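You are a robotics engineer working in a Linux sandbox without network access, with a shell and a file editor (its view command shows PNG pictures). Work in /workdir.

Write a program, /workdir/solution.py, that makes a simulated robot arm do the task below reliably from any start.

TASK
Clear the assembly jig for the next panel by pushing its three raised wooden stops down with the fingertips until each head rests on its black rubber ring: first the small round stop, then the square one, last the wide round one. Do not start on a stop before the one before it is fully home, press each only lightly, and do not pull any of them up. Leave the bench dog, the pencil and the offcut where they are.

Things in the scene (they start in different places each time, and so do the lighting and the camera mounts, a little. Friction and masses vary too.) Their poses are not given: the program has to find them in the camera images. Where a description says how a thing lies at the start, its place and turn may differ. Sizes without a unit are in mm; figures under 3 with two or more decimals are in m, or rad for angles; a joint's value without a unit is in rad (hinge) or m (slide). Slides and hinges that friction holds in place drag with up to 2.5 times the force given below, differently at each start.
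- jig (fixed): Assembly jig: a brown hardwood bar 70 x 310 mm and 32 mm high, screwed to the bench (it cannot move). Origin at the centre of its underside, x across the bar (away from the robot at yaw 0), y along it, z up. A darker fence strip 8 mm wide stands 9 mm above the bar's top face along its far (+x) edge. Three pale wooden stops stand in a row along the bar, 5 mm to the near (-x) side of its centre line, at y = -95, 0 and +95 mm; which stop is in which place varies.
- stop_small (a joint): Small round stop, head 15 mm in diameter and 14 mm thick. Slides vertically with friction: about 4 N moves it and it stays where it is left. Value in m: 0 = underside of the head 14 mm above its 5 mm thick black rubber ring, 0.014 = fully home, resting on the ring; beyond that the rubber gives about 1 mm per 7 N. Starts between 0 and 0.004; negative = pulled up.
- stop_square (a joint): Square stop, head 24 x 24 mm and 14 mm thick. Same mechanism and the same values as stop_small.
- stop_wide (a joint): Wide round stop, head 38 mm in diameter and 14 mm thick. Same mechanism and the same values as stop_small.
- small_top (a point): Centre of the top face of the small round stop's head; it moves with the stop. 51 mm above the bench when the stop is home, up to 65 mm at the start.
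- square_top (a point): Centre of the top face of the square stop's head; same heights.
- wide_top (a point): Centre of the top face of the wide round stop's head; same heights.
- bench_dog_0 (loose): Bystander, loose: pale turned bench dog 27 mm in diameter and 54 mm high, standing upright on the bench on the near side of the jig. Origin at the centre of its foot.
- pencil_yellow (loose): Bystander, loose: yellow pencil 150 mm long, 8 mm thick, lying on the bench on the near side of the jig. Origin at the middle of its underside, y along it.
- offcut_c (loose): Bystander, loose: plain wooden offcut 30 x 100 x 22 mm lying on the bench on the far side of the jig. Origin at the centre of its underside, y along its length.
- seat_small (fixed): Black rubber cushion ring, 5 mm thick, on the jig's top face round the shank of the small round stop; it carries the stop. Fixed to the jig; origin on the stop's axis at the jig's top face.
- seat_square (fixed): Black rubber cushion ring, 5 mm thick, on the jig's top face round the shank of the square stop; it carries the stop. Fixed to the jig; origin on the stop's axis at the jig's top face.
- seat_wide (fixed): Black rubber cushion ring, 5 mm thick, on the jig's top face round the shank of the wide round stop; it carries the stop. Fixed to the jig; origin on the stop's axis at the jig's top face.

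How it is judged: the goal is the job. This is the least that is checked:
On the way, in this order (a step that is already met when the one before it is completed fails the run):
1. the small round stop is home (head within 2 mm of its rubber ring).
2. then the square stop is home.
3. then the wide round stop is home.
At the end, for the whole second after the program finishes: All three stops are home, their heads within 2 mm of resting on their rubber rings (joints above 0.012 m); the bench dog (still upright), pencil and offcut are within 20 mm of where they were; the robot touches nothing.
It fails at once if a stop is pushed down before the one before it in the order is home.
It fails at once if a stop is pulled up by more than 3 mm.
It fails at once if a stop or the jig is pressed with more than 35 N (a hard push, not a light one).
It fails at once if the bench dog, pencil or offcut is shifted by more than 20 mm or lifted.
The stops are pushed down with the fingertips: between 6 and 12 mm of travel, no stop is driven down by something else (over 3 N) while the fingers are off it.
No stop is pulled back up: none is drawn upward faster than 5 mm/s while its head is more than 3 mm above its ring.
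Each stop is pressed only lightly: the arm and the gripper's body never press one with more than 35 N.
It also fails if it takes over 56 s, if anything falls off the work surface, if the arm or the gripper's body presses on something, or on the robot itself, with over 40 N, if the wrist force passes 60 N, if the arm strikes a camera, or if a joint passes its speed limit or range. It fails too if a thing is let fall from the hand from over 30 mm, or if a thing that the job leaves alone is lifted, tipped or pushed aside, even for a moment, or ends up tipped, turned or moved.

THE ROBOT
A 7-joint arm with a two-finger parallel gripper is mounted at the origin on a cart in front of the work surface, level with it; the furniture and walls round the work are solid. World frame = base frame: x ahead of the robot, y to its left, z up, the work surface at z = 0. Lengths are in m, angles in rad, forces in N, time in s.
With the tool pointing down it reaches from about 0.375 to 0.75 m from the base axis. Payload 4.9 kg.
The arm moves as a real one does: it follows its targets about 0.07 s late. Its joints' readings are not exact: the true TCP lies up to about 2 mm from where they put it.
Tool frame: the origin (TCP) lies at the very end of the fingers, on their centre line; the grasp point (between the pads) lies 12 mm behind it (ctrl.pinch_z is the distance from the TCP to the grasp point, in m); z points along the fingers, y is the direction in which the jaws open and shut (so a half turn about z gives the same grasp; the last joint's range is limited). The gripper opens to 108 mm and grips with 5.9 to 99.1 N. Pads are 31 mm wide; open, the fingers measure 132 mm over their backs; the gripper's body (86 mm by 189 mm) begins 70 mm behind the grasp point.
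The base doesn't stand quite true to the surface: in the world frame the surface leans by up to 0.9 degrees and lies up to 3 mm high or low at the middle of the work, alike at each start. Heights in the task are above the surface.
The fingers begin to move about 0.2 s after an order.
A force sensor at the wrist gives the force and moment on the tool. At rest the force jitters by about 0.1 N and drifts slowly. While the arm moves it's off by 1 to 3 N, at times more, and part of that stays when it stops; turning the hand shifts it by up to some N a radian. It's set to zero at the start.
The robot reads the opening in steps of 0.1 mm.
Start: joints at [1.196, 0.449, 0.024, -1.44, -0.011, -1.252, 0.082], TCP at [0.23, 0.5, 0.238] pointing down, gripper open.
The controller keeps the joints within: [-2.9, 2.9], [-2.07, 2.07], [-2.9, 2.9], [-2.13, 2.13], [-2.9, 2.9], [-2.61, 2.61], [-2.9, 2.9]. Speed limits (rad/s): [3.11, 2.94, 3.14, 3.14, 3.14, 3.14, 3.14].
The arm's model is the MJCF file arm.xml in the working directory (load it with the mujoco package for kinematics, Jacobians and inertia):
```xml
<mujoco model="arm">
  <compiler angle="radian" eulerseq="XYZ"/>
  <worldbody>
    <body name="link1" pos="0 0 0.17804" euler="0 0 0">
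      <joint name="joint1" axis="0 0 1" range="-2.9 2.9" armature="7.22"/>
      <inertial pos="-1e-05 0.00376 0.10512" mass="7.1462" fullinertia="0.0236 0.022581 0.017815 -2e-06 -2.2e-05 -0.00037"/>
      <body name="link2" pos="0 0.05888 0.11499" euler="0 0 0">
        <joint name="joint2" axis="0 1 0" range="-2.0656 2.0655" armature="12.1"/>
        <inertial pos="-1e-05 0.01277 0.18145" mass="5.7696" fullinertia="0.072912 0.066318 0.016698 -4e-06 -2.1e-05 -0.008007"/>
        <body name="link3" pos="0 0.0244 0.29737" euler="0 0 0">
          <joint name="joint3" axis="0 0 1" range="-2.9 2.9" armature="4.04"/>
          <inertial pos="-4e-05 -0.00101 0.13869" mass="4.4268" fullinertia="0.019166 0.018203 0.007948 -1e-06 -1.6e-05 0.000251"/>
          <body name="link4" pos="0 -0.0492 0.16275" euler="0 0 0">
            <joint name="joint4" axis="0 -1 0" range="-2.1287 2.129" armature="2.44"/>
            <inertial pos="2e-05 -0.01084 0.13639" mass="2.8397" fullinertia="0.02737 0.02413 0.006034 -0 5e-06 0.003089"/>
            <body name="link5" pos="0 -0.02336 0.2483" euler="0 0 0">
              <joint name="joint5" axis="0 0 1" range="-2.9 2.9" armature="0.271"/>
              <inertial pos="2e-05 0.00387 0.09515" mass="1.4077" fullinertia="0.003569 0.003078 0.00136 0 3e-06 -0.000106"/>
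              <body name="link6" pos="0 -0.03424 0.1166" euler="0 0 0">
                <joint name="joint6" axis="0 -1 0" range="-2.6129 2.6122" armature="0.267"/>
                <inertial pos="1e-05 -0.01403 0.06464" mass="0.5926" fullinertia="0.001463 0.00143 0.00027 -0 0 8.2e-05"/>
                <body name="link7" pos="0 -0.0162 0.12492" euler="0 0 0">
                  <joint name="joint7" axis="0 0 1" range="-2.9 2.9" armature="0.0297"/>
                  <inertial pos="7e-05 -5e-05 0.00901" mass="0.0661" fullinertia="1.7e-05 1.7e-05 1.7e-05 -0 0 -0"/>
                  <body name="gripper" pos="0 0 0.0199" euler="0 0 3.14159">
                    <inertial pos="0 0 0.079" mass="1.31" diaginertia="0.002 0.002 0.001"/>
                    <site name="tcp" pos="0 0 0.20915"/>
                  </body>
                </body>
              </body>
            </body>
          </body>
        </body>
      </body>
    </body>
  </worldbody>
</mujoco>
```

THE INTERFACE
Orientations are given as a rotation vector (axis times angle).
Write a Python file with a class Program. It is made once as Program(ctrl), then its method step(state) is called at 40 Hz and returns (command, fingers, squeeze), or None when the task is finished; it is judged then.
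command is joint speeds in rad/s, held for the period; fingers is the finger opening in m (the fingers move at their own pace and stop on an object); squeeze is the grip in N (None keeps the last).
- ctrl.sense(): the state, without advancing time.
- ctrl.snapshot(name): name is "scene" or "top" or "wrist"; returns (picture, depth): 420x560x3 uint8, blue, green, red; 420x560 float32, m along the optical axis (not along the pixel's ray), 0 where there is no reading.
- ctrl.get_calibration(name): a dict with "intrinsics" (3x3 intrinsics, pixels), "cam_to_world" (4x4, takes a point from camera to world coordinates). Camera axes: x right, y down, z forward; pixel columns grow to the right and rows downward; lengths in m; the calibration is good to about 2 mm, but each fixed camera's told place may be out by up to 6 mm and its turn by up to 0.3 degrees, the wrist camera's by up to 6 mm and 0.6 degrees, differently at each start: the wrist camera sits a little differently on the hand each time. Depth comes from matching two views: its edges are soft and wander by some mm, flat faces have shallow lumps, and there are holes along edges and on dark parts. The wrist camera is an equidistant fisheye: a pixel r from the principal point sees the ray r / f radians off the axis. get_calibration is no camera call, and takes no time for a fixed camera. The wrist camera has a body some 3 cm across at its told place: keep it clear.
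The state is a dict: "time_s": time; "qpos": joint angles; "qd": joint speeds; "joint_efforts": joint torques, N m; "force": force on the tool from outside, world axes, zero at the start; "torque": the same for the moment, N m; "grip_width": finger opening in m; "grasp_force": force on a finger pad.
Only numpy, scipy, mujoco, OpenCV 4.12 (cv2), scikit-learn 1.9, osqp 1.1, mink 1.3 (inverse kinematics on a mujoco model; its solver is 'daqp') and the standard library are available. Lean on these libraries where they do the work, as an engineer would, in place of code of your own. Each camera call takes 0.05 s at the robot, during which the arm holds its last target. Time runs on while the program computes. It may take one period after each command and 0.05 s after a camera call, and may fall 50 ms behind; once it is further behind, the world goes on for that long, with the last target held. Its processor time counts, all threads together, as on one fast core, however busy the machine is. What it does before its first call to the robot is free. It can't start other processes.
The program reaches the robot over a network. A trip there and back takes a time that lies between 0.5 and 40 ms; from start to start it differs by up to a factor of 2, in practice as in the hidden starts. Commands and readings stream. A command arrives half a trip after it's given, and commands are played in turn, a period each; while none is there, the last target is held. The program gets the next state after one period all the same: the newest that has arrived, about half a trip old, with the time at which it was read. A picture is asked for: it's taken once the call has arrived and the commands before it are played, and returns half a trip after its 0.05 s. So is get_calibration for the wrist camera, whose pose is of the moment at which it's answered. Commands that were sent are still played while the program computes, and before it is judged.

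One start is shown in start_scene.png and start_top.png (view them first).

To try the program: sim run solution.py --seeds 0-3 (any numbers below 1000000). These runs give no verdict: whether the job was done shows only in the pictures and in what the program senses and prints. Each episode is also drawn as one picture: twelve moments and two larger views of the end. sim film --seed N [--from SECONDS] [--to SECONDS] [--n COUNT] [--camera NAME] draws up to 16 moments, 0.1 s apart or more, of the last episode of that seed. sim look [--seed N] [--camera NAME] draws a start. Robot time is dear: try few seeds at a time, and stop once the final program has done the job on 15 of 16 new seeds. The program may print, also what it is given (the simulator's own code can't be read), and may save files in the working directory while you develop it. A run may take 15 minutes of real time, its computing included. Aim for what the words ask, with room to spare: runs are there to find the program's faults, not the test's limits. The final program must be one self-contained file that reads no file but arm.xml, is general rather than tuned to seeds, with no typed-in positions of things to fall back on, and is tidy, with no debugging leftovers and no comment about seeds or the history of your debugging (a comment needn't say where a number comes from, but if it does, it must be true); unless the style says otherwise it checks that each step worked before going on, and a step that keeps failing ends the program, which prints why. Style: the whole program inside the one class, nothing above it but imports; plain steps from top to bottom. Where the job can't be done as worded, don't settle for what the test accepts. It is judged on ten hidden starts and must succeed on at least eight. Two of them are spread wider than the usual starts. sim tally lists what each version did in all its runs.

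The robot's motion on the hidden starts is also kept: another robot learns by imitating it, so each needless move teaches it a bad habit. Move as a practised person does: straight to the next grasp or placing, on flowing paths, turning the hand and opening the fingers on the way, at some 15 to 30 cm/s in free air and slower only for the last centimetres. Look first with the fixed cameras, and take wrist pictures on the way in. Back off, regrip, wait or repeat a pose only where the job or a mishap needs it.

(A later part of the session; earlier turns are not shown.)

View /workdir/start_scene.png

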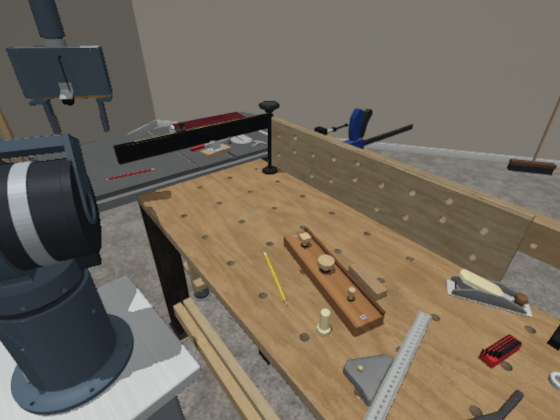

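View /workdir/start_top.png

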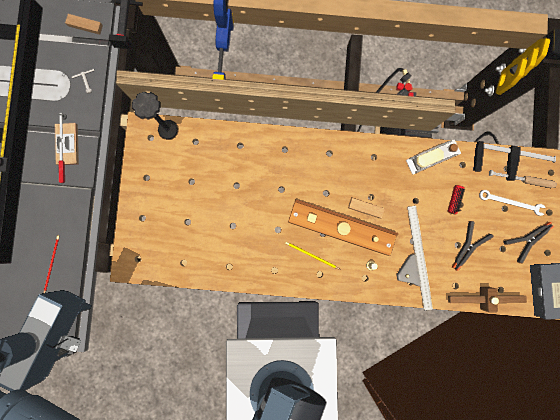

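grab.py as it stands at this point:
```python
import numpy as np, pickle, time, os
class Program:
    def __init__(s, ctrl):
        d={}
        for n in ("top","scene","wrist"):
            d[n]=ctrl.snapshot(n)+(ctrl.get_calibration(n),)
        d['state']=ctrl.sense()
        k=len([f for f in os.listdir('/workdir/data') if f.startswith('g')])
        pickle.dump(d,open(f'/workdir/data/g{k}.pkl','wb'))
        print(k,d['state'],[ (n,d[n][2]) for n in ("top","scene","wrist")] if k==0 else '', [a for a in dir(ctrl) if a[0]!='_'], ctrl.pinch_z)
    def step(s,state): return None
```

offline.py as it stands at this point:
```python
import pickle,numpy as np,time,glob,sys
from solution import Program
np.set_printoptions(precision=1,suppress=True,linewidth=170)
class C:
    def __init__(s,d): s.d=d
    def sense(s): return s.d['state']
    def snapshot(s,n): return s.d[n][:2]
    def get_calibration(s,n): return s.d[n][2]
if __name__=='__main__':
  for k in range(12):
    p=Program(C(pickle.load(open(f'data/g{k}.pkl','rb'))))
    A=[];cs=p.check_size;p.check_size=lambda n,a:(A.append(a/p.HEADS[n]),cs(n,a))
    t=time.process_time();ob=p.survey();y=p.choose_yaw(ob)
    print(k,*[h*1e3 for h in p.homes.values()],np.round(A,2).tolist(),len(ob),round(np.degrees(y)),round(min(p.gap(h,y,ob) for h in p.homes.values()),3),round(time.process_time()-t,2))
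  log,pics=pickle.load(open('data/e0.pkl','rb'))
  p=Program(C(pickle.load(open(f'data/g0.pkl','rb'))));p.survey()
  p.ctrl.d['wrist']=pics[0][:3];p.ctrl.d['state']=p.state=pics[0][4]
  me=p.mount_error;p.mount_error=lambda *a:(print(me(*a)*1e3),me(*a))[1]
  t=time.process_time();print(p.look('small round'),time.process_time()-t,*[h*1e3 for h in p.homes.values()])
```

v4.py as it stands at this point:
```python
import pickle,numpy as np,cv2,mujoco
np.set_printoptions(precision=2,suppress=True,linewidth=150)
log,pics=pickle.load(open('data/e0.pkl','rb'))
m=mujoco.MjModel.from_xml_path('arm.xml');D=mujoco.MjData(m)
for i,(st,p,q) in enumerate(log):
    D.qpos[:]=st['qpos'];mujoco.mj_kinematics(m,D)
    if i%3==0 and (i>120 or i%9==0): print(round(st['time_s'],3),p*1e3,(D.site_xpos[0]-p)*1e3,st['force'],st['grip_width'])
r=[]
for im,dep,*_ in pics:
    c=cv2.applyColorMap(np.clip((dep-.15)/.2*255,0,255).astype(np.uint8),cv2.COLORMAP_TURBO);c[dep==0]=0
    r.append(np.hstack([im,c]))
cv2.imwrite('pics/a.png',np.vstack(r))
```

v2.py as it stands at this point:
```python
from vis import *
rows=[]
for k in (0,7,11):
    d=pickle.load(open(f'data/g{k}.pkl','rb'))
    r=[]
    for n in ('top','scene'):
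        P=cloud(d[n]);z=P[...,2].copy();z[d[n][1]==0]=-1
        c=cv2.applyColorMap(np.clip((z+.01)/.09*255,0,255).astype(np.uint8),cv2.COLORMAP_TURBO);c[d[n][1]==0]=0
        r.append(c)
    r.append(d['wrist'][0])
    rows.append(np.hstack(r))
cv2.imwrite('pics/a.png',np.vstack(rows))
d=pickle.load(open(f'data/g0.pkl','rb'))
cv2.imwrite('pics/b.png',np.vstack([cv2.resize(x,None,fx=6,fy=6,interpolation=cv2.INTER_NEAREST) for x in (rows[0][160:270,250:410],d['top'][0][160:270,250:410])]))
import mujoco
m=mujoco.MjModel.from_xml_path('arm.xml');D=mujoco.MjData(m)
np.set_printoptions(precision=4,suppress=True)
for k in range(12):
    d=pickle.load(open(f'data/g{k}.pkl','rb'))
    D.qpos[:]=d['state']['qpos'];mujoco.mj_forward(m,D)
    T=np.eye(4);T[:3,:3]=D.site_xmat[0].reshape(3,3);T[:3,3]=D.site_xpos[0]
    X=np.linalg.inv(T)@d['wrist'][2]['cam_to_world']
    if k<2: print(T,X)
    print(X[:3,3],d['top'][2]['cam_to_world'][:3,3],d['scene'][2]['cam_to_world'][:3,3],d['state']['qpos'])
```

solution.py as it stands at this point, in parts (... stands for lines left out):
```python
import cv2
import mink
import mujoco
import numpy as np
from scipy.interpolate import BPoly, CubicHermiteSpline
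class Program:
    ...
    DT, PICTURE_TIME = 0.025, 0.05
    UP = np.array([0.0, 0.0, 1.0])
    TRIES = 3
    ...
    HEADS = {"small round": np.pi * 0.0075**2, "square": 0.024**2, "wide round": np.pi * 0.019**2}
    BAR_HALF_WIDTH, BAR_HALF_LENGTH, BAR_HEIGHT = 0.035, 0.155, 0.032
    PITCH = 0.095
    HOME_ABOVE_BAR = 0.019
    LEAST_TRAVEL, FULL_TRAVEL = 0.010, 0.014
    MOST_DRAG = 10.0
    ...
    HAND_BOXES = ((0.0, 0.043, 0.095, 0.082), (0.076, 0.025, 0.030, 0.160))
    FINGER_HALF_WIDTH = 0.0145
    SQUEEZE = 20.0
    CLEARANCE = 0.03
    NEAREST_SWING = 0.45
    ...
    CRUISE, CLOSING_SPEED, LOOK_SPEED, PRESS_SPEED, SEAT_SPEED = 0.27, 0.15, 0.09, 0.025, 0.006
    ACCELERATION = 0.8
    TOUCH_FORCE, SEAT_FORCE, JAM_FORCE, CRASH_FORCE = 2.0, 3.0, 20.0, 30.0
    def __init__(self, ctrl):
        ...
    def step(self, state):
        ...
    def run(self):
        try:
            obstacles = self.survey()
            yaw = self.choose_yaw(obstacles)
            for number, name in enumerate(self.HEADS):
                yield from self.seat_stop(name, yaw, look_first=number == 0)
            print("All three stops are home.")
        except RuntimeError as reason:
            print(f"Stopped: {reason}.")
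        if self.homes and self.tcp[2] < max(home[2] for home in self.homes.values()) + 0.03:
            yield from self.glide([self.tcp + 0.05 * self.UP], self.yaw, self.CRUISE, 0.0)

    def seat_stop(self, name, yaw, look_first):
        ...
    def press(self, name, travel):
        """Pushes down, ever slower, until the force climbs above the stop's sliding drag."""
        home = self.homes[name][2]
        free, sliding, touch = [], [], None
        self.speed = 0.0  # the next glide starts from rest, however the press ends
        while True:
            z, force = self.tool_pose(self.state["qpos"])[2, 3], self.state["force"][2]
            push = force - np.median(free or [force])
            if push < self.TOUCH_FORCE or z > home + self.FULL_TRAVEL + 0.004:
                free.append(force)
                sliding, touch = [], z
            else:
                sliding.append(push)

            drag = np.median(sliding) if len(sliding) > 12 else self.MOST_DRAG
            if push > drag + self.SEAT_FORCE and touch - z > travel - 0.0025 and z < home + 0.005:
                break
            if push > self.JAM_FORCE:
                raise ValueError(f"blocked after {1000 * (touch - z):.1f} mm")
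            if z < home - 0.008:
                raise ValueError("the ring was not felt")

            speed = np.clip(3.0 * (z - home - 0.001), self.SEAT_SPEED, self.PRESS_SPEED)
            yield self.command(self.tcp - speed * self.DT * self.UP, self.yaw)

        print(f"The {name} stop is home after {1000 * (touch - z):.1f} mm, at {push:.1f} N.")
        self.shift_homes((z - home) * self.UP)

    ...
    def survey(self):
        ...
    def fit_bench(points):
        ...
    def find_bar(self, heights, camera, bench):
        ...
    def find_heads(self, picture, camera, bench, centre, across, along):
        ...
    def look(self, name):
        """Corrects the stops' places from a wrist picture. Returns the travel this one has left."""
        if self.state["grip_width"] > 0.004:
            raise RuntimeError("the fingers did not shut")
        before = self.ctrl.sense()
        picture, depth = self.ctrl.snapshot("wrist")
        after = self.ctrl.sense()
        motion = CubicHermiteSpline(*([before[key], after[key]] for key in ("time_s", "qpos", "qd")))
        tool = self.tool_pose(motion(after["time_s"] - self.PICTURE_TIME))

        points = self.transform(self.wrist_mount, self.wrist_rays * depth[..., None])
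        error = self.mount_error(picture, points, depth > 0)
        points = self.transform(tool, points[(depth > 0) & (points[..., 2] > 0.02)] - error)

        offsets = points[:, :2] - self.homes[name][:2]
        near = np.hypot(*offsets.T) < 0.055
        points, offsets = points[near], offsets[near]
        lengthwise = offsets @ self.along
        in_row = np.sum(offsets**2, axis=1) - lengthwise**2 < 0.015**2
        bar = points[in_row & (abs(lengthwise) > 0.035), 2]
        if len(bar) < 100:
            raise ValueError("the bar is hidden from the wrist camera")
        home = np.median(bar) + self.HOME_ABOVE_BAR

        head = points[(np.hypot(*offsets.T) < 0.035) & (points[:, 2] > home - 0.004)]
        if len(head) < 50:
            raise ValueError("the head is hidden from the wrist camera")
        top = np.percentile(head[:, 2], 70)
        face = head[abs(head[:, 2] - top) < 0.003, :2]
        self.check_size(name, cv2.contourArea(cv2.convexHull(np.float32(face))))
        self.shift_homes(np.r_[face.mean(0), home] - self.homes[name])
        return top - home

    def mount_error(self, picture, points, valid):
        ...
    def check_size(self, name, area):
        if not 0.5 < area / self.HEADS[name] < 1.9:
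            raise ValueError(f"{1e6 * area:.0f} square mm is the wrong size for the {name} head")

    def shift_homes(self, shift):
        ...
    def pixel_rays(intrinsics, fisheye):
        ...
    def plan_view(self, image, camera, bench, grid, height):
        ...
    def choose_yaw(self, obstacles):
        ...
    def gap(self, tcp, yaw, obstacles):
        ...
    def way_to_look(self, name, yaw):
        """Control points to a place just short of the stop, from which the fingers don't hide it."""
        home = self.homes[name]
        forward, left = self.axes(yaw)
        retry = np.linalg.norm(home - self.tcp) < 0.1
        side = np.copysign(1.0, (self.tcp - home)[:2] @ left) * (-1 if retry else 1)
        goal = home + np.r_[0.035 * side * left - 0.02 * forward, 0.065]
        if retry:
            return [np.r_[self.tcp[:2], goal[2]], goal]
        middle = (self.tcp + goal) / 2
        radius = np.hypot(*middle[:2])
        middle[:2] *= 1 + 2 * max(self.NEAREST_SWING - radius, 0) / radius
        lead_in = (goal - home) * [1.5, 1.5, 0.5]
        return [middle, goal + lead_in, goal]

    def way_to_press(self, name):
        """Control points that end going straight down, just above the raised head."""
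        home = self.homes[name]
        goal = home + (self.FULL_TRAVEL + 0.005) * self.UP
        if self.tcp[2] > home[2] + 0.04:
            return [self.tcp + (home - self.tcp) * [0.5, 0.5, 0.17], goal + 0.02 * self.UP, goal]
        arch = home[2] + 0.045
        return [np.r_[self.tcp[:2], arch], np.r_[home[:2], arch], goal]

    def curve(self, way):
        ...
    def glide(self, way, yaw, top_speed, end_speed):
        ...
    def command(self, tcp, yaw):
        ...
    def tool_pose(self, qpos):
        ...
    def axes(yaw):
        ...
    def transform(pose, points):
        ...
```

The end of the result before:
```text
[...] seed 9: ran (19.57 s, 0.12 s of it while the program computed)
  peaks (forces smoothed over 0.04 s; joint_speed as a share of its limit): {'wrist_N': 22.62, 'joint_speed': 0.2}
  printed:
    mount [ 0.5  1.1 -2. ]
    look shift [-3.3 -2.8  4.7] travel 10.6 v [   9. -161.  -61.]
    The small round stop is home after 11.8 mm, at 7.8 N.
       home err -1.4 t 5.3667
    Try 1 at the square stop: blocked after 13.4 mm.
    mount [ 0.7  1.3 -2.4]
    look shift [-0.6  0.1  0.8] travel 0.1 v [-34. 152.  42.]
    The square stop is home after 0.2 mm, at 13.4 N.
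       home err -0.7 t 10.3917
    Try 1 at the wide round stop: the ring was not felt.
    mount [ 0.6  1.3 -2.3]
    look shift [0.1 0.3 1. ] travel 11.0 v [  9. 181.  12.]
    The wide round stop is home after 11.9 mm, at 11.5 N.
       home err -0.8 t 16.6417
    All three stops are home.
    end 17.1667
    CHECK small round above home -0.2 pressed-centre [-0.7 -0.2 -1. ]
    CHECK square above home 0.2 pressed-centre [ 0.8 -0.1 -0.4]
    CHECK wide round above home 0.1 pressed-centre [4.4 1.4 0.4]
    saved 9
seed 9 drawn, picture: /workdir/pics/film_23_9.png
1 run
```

```bash
cd /workdir; python - <<'E'
s=open('solution.py').read()
def R(a,b):
    global s
    assert s.count(a)==1,a
    s=s.replace(a,b)
R("if not 0.5 < area","if not 0.35 < area")
R('''        retry = np.linalg.norm(home - self.tcp) < 0.1
''','''        retry = np.linalg.norm(home - self.tcp) < 0.1  # then rise, and look from the other side
''')
R('''        middle = (self.tcp + goal) / 2
''','''        middle = (self.tcp + goal) / 2  # bowed outward where the line passes too near the base
''')
R('''        if self.tcp[2] > home[2] + 0.04:
''','''        if self.tcp[2] > home[2] + 0.04:  # coming down from a look, not hopping from a stop
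''')
R('''        if self.homes and self.tcp[2] <''','''
        # Lift the fingers clear if they are down among the stops.
        if self.homes and self.tcp[2] <''')
R('''            if push > drag + self.SEAT_FORCE and touch - z > travel - 0.0025 and z < home + 0.005:
''','''            far_enough = touch - z > travel - 0.0025 and z < home + 0.005
            if far_enough and push > drag + self.SEAT_FORCE:
''')
R('''        free, sliding, touch = [], [], None
''','''        free, sliding, touch = [], [], None  # forces in the air and on the head; height of contact
''')
R('''        offsets = points[:, :2] - self.homes[name][:2]
''','''        # The bar's face on either side of the stop gives the home height, the head its place.
        offsets = points[:, :2] - self.homes[name][:2]
''')
R('''"""Control points to a place just short of the stop, from which the fingers don't hide it."""''','''"""Control points to a place just short of the stop, where the fingers don't hide it."""''')
open('solution.py','w').write(s)
E
cat solution.py; awk 'length>101' solution.py; sim run solution.py --seeds 100-107
```

```text
import cv2
import mink
import mujoco
import numpy as np
from scipy.interpolate import BPoly, CubicHermiteSpline


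class Program:
    """Pushes the jig's three stops home, in order, with the shut fingertips.

    The top camera finds the jig and tells the stops apart. A wrist picture on the way in places
    them relative to the fingertips. The wrist force tells when a head has reached its ring.
    Units are m, rad, N and s.
    """

    DT, PICTURE_TIME = 0.025, 0.05
    UP = np.array([0.0, 0.0, 1.0])
    TRIES = 3

    # The jig. HEADS holds the area of each head's top face, in pressing order, smallest first.
    HEADS = {"small round": np.pi * 0.0075**2, "square": 0.024**2, "wide round": np.pi * 0.019**2}
    BAR_HALF_WIDTH, BAR_HALF_LENGTH, BAR_HEIGHT = 0.035, 0.155, 0.032
    PITCH = 0.095
    HOME_ABOVE_BAR = 0.019
    LEAST_TRAVEL, FULL_TRAVEL = 0.010, 0.014
    MOST_DRAG = 10.0

    # The hand. Its bulky parts are boxes: centre x, half x, half y, underside above the TCP.
    HAND_BOXES = ((0.0, 0.043, 0.095, 0.082), (0.076, 0.025, 0.030, 0.160))
    FINGER_HALF_WIDTH = 0.0145
    SQUEEZE = 20.0
    CLEARANCE = 0.03
    NEAREST_SWING = 0.45

    # Speeds and forces.
    CRUISE, CLOSING_SPEED, LOOK_SPEED, PRESS_SPEED, SEAT_SPEED = 0.27, 0.15, 0.09, 0.025, 0.006
    ACCELERATION = 0.8
    TOUCH_FORCE, SEAT_FORCE, JAM_FORCE, CRASH_FORCE = 2.0, 3.0, 20.0, 30.0

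    def __init__(self, ctrl):
        model = mujoco.MjModel.from_xml_path("arm.xml")
        self.target = mink.Configuration(model)
        self.reading = mink.Configuration(model)
        self.tool_task = mink.FrameTask("tcp", "site", position_cost=1.0, orientation_cost=0.1)
        self.elbow_task = mink.PostureTask(model, cost=[0, 0, 0.01, 0, 0, 0, 0])
        self.limits = [
            mink.ConfigurationLimit(model, min_distance_from_limits=0.03),
            mink.VelocityLimit(model, {model.joint(i).name: 2.0 for i in range(model.njnt)}),
        ]

        self.ctrl = ctrl
        self.state = ctrl.sense()
        self.target.update(self.state["qpos"])
        self.elbow_task.set_target(self.state["qpos"])
        tool = self.tool_pose(self.state["qpos"])
        self.tcp, self.yaw, self.speed = tool[:3, 3], np.arctan2(tool[1, 0], tool[0, 0]), 0.0

        wrist = ctrl.get_calibration("wrist")
        self.wrist_rays = self.pixel_rays(wrist["intrinsics"], fisheye=True)
        self.wrist_mount = np.linalg.inv(tool) @ wrist["cam_to_world"]

        self.homes = {}  # centre of each head's top face when it is home
        self.along = None  # unit vector along the row of stops
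        self.script = self.run()

    def step(self, state):
        self.state = state
        return next(self.script, None)

    # ---------------------------------------------------------------- the job

    def run(self):
        try:
            obstacles = self.survey()
            yaw = self.choose_yaw(obstacles)
            for number, name in enumerate(self.HEADS):
                yield from self.seat_stop(name, yaw, look_first=number == 0)
            print("All three stops are home.")
        except RuntimeError as reason:
            print(f"Stopped: {reason}.")

        # Lift the fingers clear if they are down among the stops.
        if self.homes and self.tcp[2] < max(home[2] for home in self.homes.values()) + 0.03:
            yield from self.glide([self.tcp + 0.05 * self.UP], self.yaw, self.CRUISE, 0.0)

    def seat_stop(self, name, yaw, look_first):
        """Goes to one stop and presses it home. After a mishap it looks again and retries."""
        for attempt in range(self.TRIES):
            try:
                travel, speed = self.LEAST_TRAVEL, self.CRUISE
                if look_first or attempt > 0:
                    yield from self.glide(self.way_to_look(name, yaw), yaw, speed, self.LOOK_SPEED)
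                    travel, speed = self.look(name), self.CLOSING_SPEED
                yield from self.glide(self.way_to_press(name), yaw, speed, self.PRESS_SPEED)
                yield from self.press(name, travel)
                return
            except ValueError as mishap:
                print(f"Try {attempt + 1} at the {name} stop: {mishap}.")
        raise RuntimeError(f"the {name} stop could not be pressed home")

    def press(self, name, travel):
        """Pushes down, ever slower, until the force climbs above the stop's sliding drag."""
        home = self.homes[name][2]
        free, sliding, touch = [], [], None  # forces in the air and on the head; height of contact
        self.speed = 0.0  # the next glide starts from rest, however the press ends
        while True:
            z, force = self.tool_pose(self.state["qpos"])[2, 3], self.state["force"][2]
            push = force - np.median(free or [force])
            if push < self.TOUCH_FORCE or z > home + self.FULL_TRAVEL + 0.004:
                free.append(force)
                sliding, touch = [], z
            else:
                sliding.append(push)

            drag = np.median(sliding) if len(sliding) > 12 else self.MOST_DRAG
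            far_enough = touch - z > travel - 0.0025 and z < home + 0.005
            if far_enough and push > drag + self.SEAT_FORCE:
                break
            if push > self.JAM_FORCE:
                raise ValueError(f"blocked after {1000 * (touch - z):.1f} mm")
            if z < home - 0.008:
                raise ValueError("the ring was not felt")

            speed = np.clip(3.0 * (z - home - 0.001), self.SEAT_SPEED, self.PRESS_SPEED)
            yield self.command(self.tcp - speed * self.DT * self.UP, self.yaw)

        print(f"The {name} stop is home after {1000 * (touch - z):.1f} mm, at {push:.1f} N.")
        self.shift_homes((z - home) * self.UP)

    # ---------------------------------------------------------------- seeing

    def survey(self):
        """Finds the stops with the top camera. Returns the points of tall things round them."""
        camera = self.ctrl.get_calibration("top")
        rays = self.pixel_rays(camera["intrinsics"], fisheye=False)
        for attempt in range(self.TRIES):
            picture, depth = self.ctrl.snapshot("top")
            points = self.transform(camera["cam_to_world"], rays * depth[..., None])
            ahead = (depth > 0) & (points[..., 0] > self.tcp[0] + 0.13)
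            bench = self.fit_bench(points[ahead])
            heights = np.where(depth > 0, points[..., 2] - points[..., :2] @ bench[:2] - bench[2], 0)
            try:
                centre, across, along = self.find_bar(heights, camera, bench)
                self.find_heads(picture, camera, bench, centre, across, along)
                return points[ahead & (heights > 0.09) & (heights < 0.5)][::3]
            except ValueError as mishap:
                print(f"Top picture {attempt + 1}: {mishap}.")
        raise RuntimeError("the stops were not found")

    @staticmethod
    def fit_bench(points):
        """The bench's plane z = a x + b y + c, as (a, b, c)."""
        points = points[(np.hypot(*points[:, :2].T) < 0.8) & (abs(points[:, 2]) < 0.03)][::5]
        terms = np.c_[points[:, :2], np.ones(len(points))]
        inliers = np.ones(len(points), bool)
        for tolerance in (0.012, 0.007, 0.005, 0.005):
            plane = np.linalg.lstsq(terms[inliers], points[inliers, 2], rcond=None)[0]
            inliers = abs(terms @ plane - points[:, 2]) < tolerance
        return plane

    def find_bar(self, heights, camera, bench):
        """Matches the bar's outline, at every turn, to the parts of the scene of its height."""
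        cell = 0.005
        grid = np.stack(np.mgrid[0.25:0.9:cell, -0.6:0.6:cell], axis=-1)
        plan = self.plan_view(heights, camera, bench, grid, self.BAR_HEIGHT)
        bar_high = np.exp(-(((plan - self.BAR_HEIGHT - 0.004) / 0.016) ** 2))
        window = cell * np.stack(np.mgrid[-36:37, -36:37], axis=-1)
        best = (-1.0,)
        for turn in np.radians(np.arange(-90, 90, 3)):
            across, along = self.axes(turn)
            outside = np.maximum(abs(window @ across) - self.BAR_HALF_WIDTH,
                                 abs(window @ along) - self.BAR_HALF_LENGTH)
            bar, rim = outside < 0, (outside >= 0) & (outside < 0.017)
            scores = cv2.filter2D(bar_high, -1, np.float32(bar / bar.sum() - rim / rim.sum()))
            if scores.max() > best[0]:
                best = (scores.max(), grid.reshape(-1, 2)[scores.argmax()], across, along)
        if best[0] < 0.4:
            raise ValueError("nothing has the jig's shape")
        return best[1:]

    def find_heads(self, picture, camera, bench, centre, across, along):
        """Finds the three pale heads on the bar and names them by their size."""
        cell = 0.001
        x, y = np.mgrid[-0.028:0.028:cell, -0.123:0.123:cell]
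        grid = centre + x[..., None] * across + y[..., None] * along
        home_height = self.BAR_HEIGHT + self.HOME_ABOVE_BAR
        plan = self.plan_view(picture, camera, bench, grid, home_height + self.LEAST_TRAVEL) + 1
        paleness = (plan[..., 0] + plan[..., 1]) / plan[..., 2]  # a ratio, so shadows cancel
        paleness = np.uint8(np.clip(128 * paleness, 0, 255))
        pale = cv2.threshold(paleness, 0, 1, cv2.THRESH_OTSU)[1]
        pale = cv2.morphologyEx(pale, cv2.MORPH_OPEN, np.ones((7, 7), np.uint8))
        count, labels = cv2.connectedComponents(pale)
        blobs = [grid[labels == label] for label in range(1, count)]

        heads = []
        for place in (-1, 0, 1):
            site = centre + place * self.PITCH * along
            near = [blob for blob in blobs if np.linalg.norm(blob.mean(0) - site) < 0.02]
            if not near:
                raise ValueError("a head is missing from the row")
            heads.append(max(near, key=len))

        middle = np.mean([head.mean(0) for head in heads], axis=0)
        row = heads[2].mean(0) - heads[0].mean(0)
        self.along = row / np.linalg.norm(row)
        for name, index in zip(self.HEADS, np.argsort([len(head) for head in heads])):
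            self.check_size(name, len(heads[index]) * cell**2)
            xy = middle + (index - 1) * self.PITCH * self.along
            self.homes[name] = np.r_[xy, xy @ bench[:2] + bench[2] + home_height]

    def look(self, name):
        """Corrects the stops' places from a wrist picture. Returns the travel this one has left."""
        if self.state["grip_width"] > 0.004:
            raise RuntimeError("the fingers did not shut")
        before = self.ctrl.sense()
        picture, depth = self.ctrl.snapshot("wrist")
        after = self.ctrl.sense()
        motion = CubicHermiteSpline(*([before[key], after[key]] for key in ("time_s", "qpos", "qd")))
        tool = self.tool_pose(motion(after["time_s"] - self.PICTURE_TIME))

        points = self.transform(self.wrist_mount, self.wrist_rays * depth[..., None])
        error = self.mount_error(picture, points, depth > 0)
        points = self.transform(tool, points[(depth > 0) & (points[..., 2] > 0.02)] - error)

        # The bar's face on either side of the stop gives the home height, the head its place.
        offsets = points[:, :2] - self.homes[name][:2]
        near = np.hypot(*offsets.T) < 0.055
        points, offsets = points[near], offsets[near]
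        lengthwise = offsets @ self.along
        in_row = np.sum(offsets**2, axis=1) - lengthwise**2 < 0.015**2
        bar = points[in_row & (abs(lengthwise) > 0.035), 2]
        if len(bar) < 100:
            raise ValueError("the bar is hidden from the wrist camera")
        home = np.median(bar) + self.HOME_ABOVE_BAR

        head = points[(np.hypot(*offsets.T) < 0.035) & (points[:, 2] > home - 0.004)]
        if len(head) < 50:
            raise ValueError("the head is hidden from the wrist camera")
        top = np.percentile(head[:, 2], 70)
        face = head[abs(head[:, 2] - top) < 0.003, :2]
        self.check_size(name, cv2.contourArea(cv2.convexHull(np.float32(face))))
        self.shift_homes(np.r_[face.mean(0), home] - self.homes[name])
        return top - home

    def mount_error(self, picture, points, valid):
        """How far the wrist camera sees the fingertips from where they are, in the tool frame."""
        x, y, z = np.moveaxis(points, -1, 0)
        fingers = valid & (abs(x) < 0.03) & (abs(y) < 0.03) & (z > -0.045) & (z < 0.012)
        shanks = fingers & (z < -0.02)
        if shanks.sum() < 100:
            raise ValueError("the fingers are not in the wrist picture")
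        side = np.median(x[shanks])
        middle = np.percentile(y[shanks], [5, 95]).mean()

        # Depth is soft at edges, so the tips' ends come from their blue-grey outline on the wood.
        blueness = picture[..., 0] / np.float32(picture[..., 2]).clip(1)
        outline = cv2.dilate(np.uint8(fingers), np.ones((7, 7), np.uint8)) > 0
        outline &= blueness > 0.85 * np.percentile(blueness[shanks], 60)
        rays = self.wrist_rays[outline] @ self.wrist_mount[:3, :3].T
        origin = self.wrist_mount[:3, 3]
        tip = np.percentile(origin[2] + rays[:, 2] * (side - origin[0]) / rays[:, 0], 98.5)

        error = np.array([side - self.FINGER_HALF_WIDTH, middle, tip])
        if abs(error).max() > 0.014:
            raise ValueError("the fingertips were not made out")
        return error

    def check_size(self, name, area):
        if not 0.35 < area / self.HEADS[name] < 1.9:
            raise ValueError(f"{1e6 * area:.0f} square mm is the wrong size for the {name} head")

    def shift_homes(self, shift):
        for home in self.homes.values():
            home += shift

    @staticmethod
    def pixel_rays(intrinsics, fisheye):
        """Each pixel's ray in the camera frame, scaled to unit depth."""
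        rows, columns = np.mgrid[:420, :560]
        xy = (np.stack([columns, rows], axis=-1) - intrinsics[:2, 2]) / intrinsics[0, 0]
        if fisheye:
            angle = np.linalg.norm(xy, axis=-1, keepdims=True) + 1e-9
            xy *= np.tan(angle) / angle
        return np.float32(np.dstack([xy, np.ones(rows.shape)]))

    def plan_view(self, image, camera, bench, grid, height):
        """Samples a fixed camera's image at a grid of places this high above the bench."""
        world = np.dstack([grid, grid @ bench[:2] + bench[2] + height])
        seen = self.transform(np.linalg.inv(camera["cam_to_world"]), world) @ camera["intrinsics"].T
        pixels = np.float32(seen[..., :2] / seen[..., 2:])
        return cv2.remap(np.float32(image), pixels, None, cv2.INTER_LINEAR)

    # ---------------------------------------------------------------- planning

    def choose_yaw(self, obstacles):
        """The hand's turn nearest to facing away from the base that clears the tall things."""
        homes = np.array(list(self.homes.values()))
        facing = np.arctan2(homes[:, 1].mean(), homes[:, 0].mean())
        gaps = {}
        for turn in sorted(np.radians(np.arange(-90, 91, 5)), key=abs):
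            yaw = facing + turn
            way_in = self.curve(self.way_to_look(next(iter(self.HEADS)), yaw))
            poses = [(way_in(u), self.yaw + u * (yaw - self.yaw)) for u in np.linspace(0, 1, 15)]
            poses += [(home, yaw) for home in homes]
            gaps[yaw] = min(self.gap(tcp, angle, obstacles) for tcp, angle in poses)
            if gaps[yaw] > self.CLEARANCE:
                break
        if max(gaps.values()) <= 0:
            raise RuntimeError("there is no room for the hand above the stops")
        return max(gaps, key=gaps.get)

    def gap(self, tcp, yaw, obstacles):
        """The least distance from the gripper's body or the wrist camera to an obstacle."""
        x, y = self.axes(yaw) @ (obstacles - tcp)[:, :2].T
        z = obstacles[:, 2] - tcp[2]
        outside = [[abs(x - centre) - half_x, abs(y) - half_y, underside - z]
                   for centre, half_x, half_y, underside in self.HAND_BOXES]
        return np.linalg.norm(np.maximum(outside, 0), axis=1).min(initial=1.0)

    def way_to_look(self, name, yaw):
        """Control points to a place just short of the stop, where the fingers don't hide it."""
        home = self.homes[name]
        forward, left = self.axes(yaw)
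        retry = np.linalg.norm(home - self.tcp) < 0.1  # then rise, and look from the other side
        side = np.copysign(1.0, (self.tcp - home)[:2] @ left) * (-1 if retry else 1)
        goal = home + np.r_[0.035 * side * left - 0.02 * forward, 0.065]
        if retry:
            return [np.r_[self.tcp[:2], goal[2]], goal]
        middle = (self.tcp + goal) / 2  # bowed outward where the line passes too near the base
        radius = np.hypot(*middle[:2])
        middle[:2] *= 1 + 2 * max(self.NEAREST_SWING - radius, 0) / radius
        lead_in = (goal - home) * [1.5, 1.5, 0.5]
        return [middle, goal + lead_in, goal]

    def way_to_press(self, name):
        """Control points that end going straight down, just above the raised head."""
        home = self.homes[name]
        goal = home + (self.FULL_TRAVEL + 0.005) * self.UP
        if self.tcp[2] > home[2] + 0.04:  # coming down from a look, not hopping from a stop
            return [self.tcp + (home - self.tcp) * [0.5, 0.5, 0.17], goal + 0.02 * self.UP, goal]
        arch = home[2] + 0.045
        return [np.r_[self.tcp[:2], arch], np.r_[home[:2], arch], goal]

    def curve(self, way):
        """The Bezier curve from the present target along these control points."""
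        return BPoly(np.array([self.tcp, *way])[:, None], [0, 1])

    # ---------------------------------------------------------------- moving

    def glide(self, way, yaw, top_speed, end_speed):
        """Follows a curve as fast as its bends and ends allow, turning the hand on the way."""
        curve, start_yaw = self.curve(way), self.yaw
        u = np.linspace(0, 1, 200)
        pieces = np.linalg.norm(np.diff(curve(u), axis=0), axis=1) + 1e-9
        length = np.r_[0, np.cumsum(pieces)]
        tangent = np.linalg.norm(curve(u, 1), axis=1) + 1e-9
        bend = np.linalg.norm(np.cross(curve(u, 1), curve(u, 2)), axis=1) / tangent**3
        squared = np.clip(self.ACCELERATION / (bend + 1e-9), self.PRESS_SPEED**2, top_speed**2)
        squared[[0, -1]] = self.speed**2, end_speed**2
        speeds = np.sqrt(np.min(squared + 2 * self.ACCELERATION * abs(length[:, None] - length), 1))
        times = np.r_[0, np.cumsum(2 * pieces / (speeds[1:] + speeds[:-1]))]
        ticks = np.linspace(0, times[-1], int(times[-1] / self.DT) + 2)[1:]

        for done in CubicHermiteSpline(times, length, speeds)(ticks):
            place = np.interp(done, length, u)
            tcp = curve(place)
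            if tcp[2] < self.tcp[2] and np.linalg.norm(self.state["force"]) > self.CRASH_FORCE:
                self.speed = 0.0
                raise RuntimeError("the hand ran into something")
            yield self.command(tcp, start_yaw + place * (yaw - start_yaw))
        self.speed = end_speed

    def command(self, tcp, yaw):
        """The order that brings the tool, pointing down and shut, to this pose in one period."""
        self.tcp, self.yaw = tcp, yaw
        down = mink.SO3.from_rpy_radians(np.pi, 0.0, yaw)
        self.tool_task.set_target(mink.SE3.from_rotation_and_translation(down, tcp))
        speeds = mink.solve_ik(self.target, [self.tool_task, self.elbow_task], self.DT, "daqp",
                               damping=1e-6, limits=self.limits)
        self.target.integrate_inplace(speeds, self.DT)
        return speeds, 0.0, self.SQUEEZE

    def tool_pose(self, qpos):
        self.reading.update(qpos)
        return self.reading.get_transform_frame_to_world("tcp", "site").as_matrix()

    @staticmethod
    def axes(yaw):
        return np.array([[np.cos(yaw), np.sin(yaw)], [-np.sin(yaw), np.cos(yaw)]])

    @staticmethod
    def transform(pose, points):
        return points @ pose[:3, :3].T + pose[:3, 3]
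seed 100: ran (10.59 s, 0.12 s of it while the program computed)
  peaks (forces smoothed over 0.04 s; joint_speed as a share of its limit): {'wrist_N': 17.86, 'joint_speed': 0.18}
  printed:
    The small round stop is home after 12.4 mm, at 10.5 N.
    The square stop is home after 11.6 mm, at 16.8 N.
    The wide round stop is home after 12.7 mm, at 10.9 N.
    All three stops are home.
seed 101: ran (10.58 s, 0.11 s of it while the program computed)
  peaks (forces smoothed over 0.04 s; joint_speed as a share of its limit): {'wrist_N': 16.74, 'joint_speed': 0.18}
  printed:
    The small round stop is home after 12.9 mm, at 12.7 N.
    The square stop is home after 11.9 mm, at 14.3 N.
    The wide round stop is home after 13.5 mm, at 14.6 N.
    All three stops are home.
seed 102: ran (10.39 s, 0.12 s of it while the program computed)
  peaks (forces smoothed over 0.04 s; joint_speed as a share of its limit): {'wrist_N': 16.74, 'joint_speed': 0.19}
  printed:
    The small round stop is home after 12.6 mm, at 15.3 N.
    The square stop is home after 11.7 mm, at 11.8 N.
    The wide round stop is home after 10.9 mm, at 13.1 N.
    All three stops are home.
seed 103: ran (11.41 s, 0.11 s of it while the program computed)
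  peaks (forces smoothed over 0.04 s; joint_speed as a share of its limit): {'wrist_N': 16.01, 'joint_speed': 0.19}
  printed:
    The small round stop is home after 10.9 mm, at 13.7 N.
    The square stop is home after 12.0 mm, at 13.5 N.
    The wide round stop is home after 13.4 mm, at 9.0 N.
    All three stops are home.
seed 104: ran (10.64 s, 0.09 s of it while the program computed)
  peaks (forces smoothed over 0.04 s; joint_speed as a share of its limit): {'wrist_N': 11.35, 'joint_speed': 0.17}
  printed:
    The small round stop is home after 13.2 mm, at 8.7 N.
    The square stop is home after 11.7 mm, at 10.5 N.
    The wide round stop is home after 12.2 mm, at 8.7 N.
    All three stops are home.
seed 105: ran (10.27 s, 0.09 s of it while the program computed)
  peaks (forces smoothed over 0.04 s; joint_speed as a share of its limit): {'wrist_N': 15.83, 'joint_speed': 0.16}
  printed:
    The small round stop is home after 12.4 mm, at 11.9 N.
    The square stop is home after 12.3 mm, at 14.2 N.
    The wide round stop is home after 11.3 mm, at 10.3 N.
    All three stops are home.
seed 106: ran (1.69 s, 0.24 s of it while the program computed)
  peaks (forces smoothed over 0.04 s; joint_speed as a share of its limit): {'wrist_N': 0.03, 'joint_speed': 0.0}
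  printed:
    Top picture 1: a head is missing from the row.
    Top picture 2: a head is missing from the row.
    Top picture 3: a head is missing from the row.
    Stopped: the stops were not found.
seed 107: ran (10.36 s, 0.11 s of it while the program computed)
  peaks (forces smoothed over 0.04 s; joint_speed as a share of its limit): {'wrist_N': 15.55, 'joint_speed': 0.19}
  printed:
    The small round stop is home after 13.4 mm, at 10.1 N.
    The square stop is home after 14.1 mm, at 12.6 N.
    The wide round stop is home after 10.8 mm, at 12.8 N.
    All three stops are home.
seed 100 drawn, picture: /workdir/pics/film_31_100.png
seed 101 drawn, picture: /workdir/pics/film_31_101.png
seed 102 drawn, picture: /workdir/pics/film_31_102.png
seed 103 drawn, picture: /workdir/pics/film_31_103.png
seed 104 drawn, picture: /workdir/pics/film_31_104.png
seed 105 drawn, picture: /workdir/pics/film_31_105.png
seed 107 drawn, picture: /workdir/pics/film_31_107.png
8 run
```

```bash
cd /workdir; sim run grab.py --seeds 106 | grep -c ran; sed -i 's/k=len(.*/k=100+__import__("zlib").crc32(d["top"][0].tobytes())/' grab.py; sim run grab.py --seeds 200-223 | grep -c ": ran"; cat > heads.py <<'E'
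from offline import *
import cv2
tiles=[]
fs=['data/g12.pkl']+[f for f in sorted(glob.glob('data/g*.pkl')) if f!='data/g12.pkl']
for f in fs:
    p=Program(C(pickle.load(open(f,'rb'))));p.TRIES=1
    A=[];cs=p.check_size;p.check_size=lambda n,a:(A.append(a/p.HEADS[n]),cs(n,a))
    fh=p.find_heads
    def spy(picture,camera,bench,centre,across,along):
        x,y=np.mgrid[-.05:.05:.001,-.17:.17:.001];g=centre+x[...,None]*across+y[...,None]*along
        I=p.plan_view(picture,camera,bench,g,.061)+1
        G=lambda g,a,b:cv2.cvtColor(np.clip((g-a)/(b-a)*255,0,255).astype('u1'),8)
        tiles.append(np.hstack([I.clip(0,255).astype('u1'),G((I[...,0]+I[...,1])/I[...,2],.8,1.7)]))
        print(f,centre*1e3,round(np.degrees(np.arctan2(across[1],across[0]))),end=' ')
        fh(picture,camera,bench,centre,across,along)
    p.find_heads=spy
    try: p.survey()
    except RuntimeError as e: print(e)
    print(np.round(A,2).tolist())
tiles+= [tiles[0]*0]*(len(tiles)%2)
cv2.imwrite('pics/a.png',np.vstack([np.hstack(tiles[i:i+2]) for i in range(0,len(tiles),2)]))
cv2.imwrite('pics/b.png',cv2.resize(pickle.load(open(fs[0],'rb'))['top'][0],None,fx=2,fy=2))
E
python heads.py
```

View /workdir/pics/a.png

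View /workdir/pics/b.png

```text
1
24
data/g12.pkl [515. -25.] -3 Top picture 1: a head is missing from the row.
the stops were not found
[]
data/g0.pkl [ 560. -110.] -24 [0.81, 0.86, 0.92]
data/g1.pkl [560. -80.] -18 [0.69, 0.88, 0.95]
data/g10.pkl [ 505. -160.] -18 [0.8, 0.89, 0.91]
data/g1095146756.pkl [615.  30.] -3 [1.05, 1.1, 1.01]
data/g11.pkl [595. -90.] -48 [0.8, 0.89, 0.95]
data/g1422855621.pkl [ 420. -105.] -12 [0.92, 0.98, 0.97]
data/g162905313.pkl [625.  70.] -12 [0.93, 0.91, 0.94]
data/g2.pkl [635.  -5.] 9 [0.95, 0.92, 0.92]
data/g2278246621.pkl [650. -10.] 18 [1.08, 1.03, 1.02]
data/g2302060522.pkl [505.  45.] 30 [0.76, 0.89, 0.95]
data/g2319475184.pkl [525. -10.] -21 [0.82, 0.91, 0.96]
data/g2353813747.pkl [605. -70.] -24 [1.06, 1.03, 1.0]
data/g2584867425.pkl [620. -80.] 27 [0.8, 0.87, 0.94]
data/g2667325914.pkl [495. -90.] -6 [0.98, 0.97, 0.97]
data/g2728439856.pkl [ 650. -110.] -12 [1.1, 0.9, 0.97]
data/g3.pkl [435. -50.] -3 [0.85, 0.95, 0.93]
data/g3104372195.pkl [610. -60.] 18 [0.86, 0.92, 1.0]
data/g3313263445.pkl [565. 105.] -3 [0.94, 0.92, 0.94]
data/g3400278911.pkl [575. -25.] 12 [0.91, 0.89, 0.96]
data/g369702194.pkl [505. 130.] 21 [0.79, 0.87, 0.89]
data/g383074126.pkl [665.  90.] -6 [1.08, 0.96, 0.95]
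data/g3997030901.pkl [625. -30.] -9 [1.1, 0.99, 1.0]
data/g4.pkl [515. 100.] -6 [0.7, 0.89, 0.9]
data/g4157568350.pkl [475. -90.] 3 [0.77, 0.93, 0.94]
data/g4216680205.pkl [605.  80.] -9 [0.85, 0.95, 0.98]
data/g4283988252.pkl [475.  55.] -6 [0.97, 1.0, 1.0]
data/g439049816.pkl [ 475. -160.] 15 [0.73, 0.86, 0.92]
data/g5.pkl [495.  20.] 0 [0.85, 0.94, 0.9]
data/g514022053.pkl [540. -75.] 6 [0.95, 0.95, 0.94]
data/g593781235.pkl [495. -50.] 6 [0.76, 0.91, 0.91]
data/g6.pkl [530. -35.] 18 [0.74, 0.84, 0.93]
data/g7.pkl [630.   0.] -30 [0.92, 0.93, 0.93]
data/g8.pkl [580. 190.] 0 [0.81, 0.89, 0.92]
data/g831635652.pkl [ 610. -145.] 6 [0.65, 0.82, 0.92]
data/g9.pkl [ 490. -175.] -36 [0.92, 0.85, 0.93]
data/g920647272.pkl [470.  60.] 15 [0.85, 0.93, 0.97]
```

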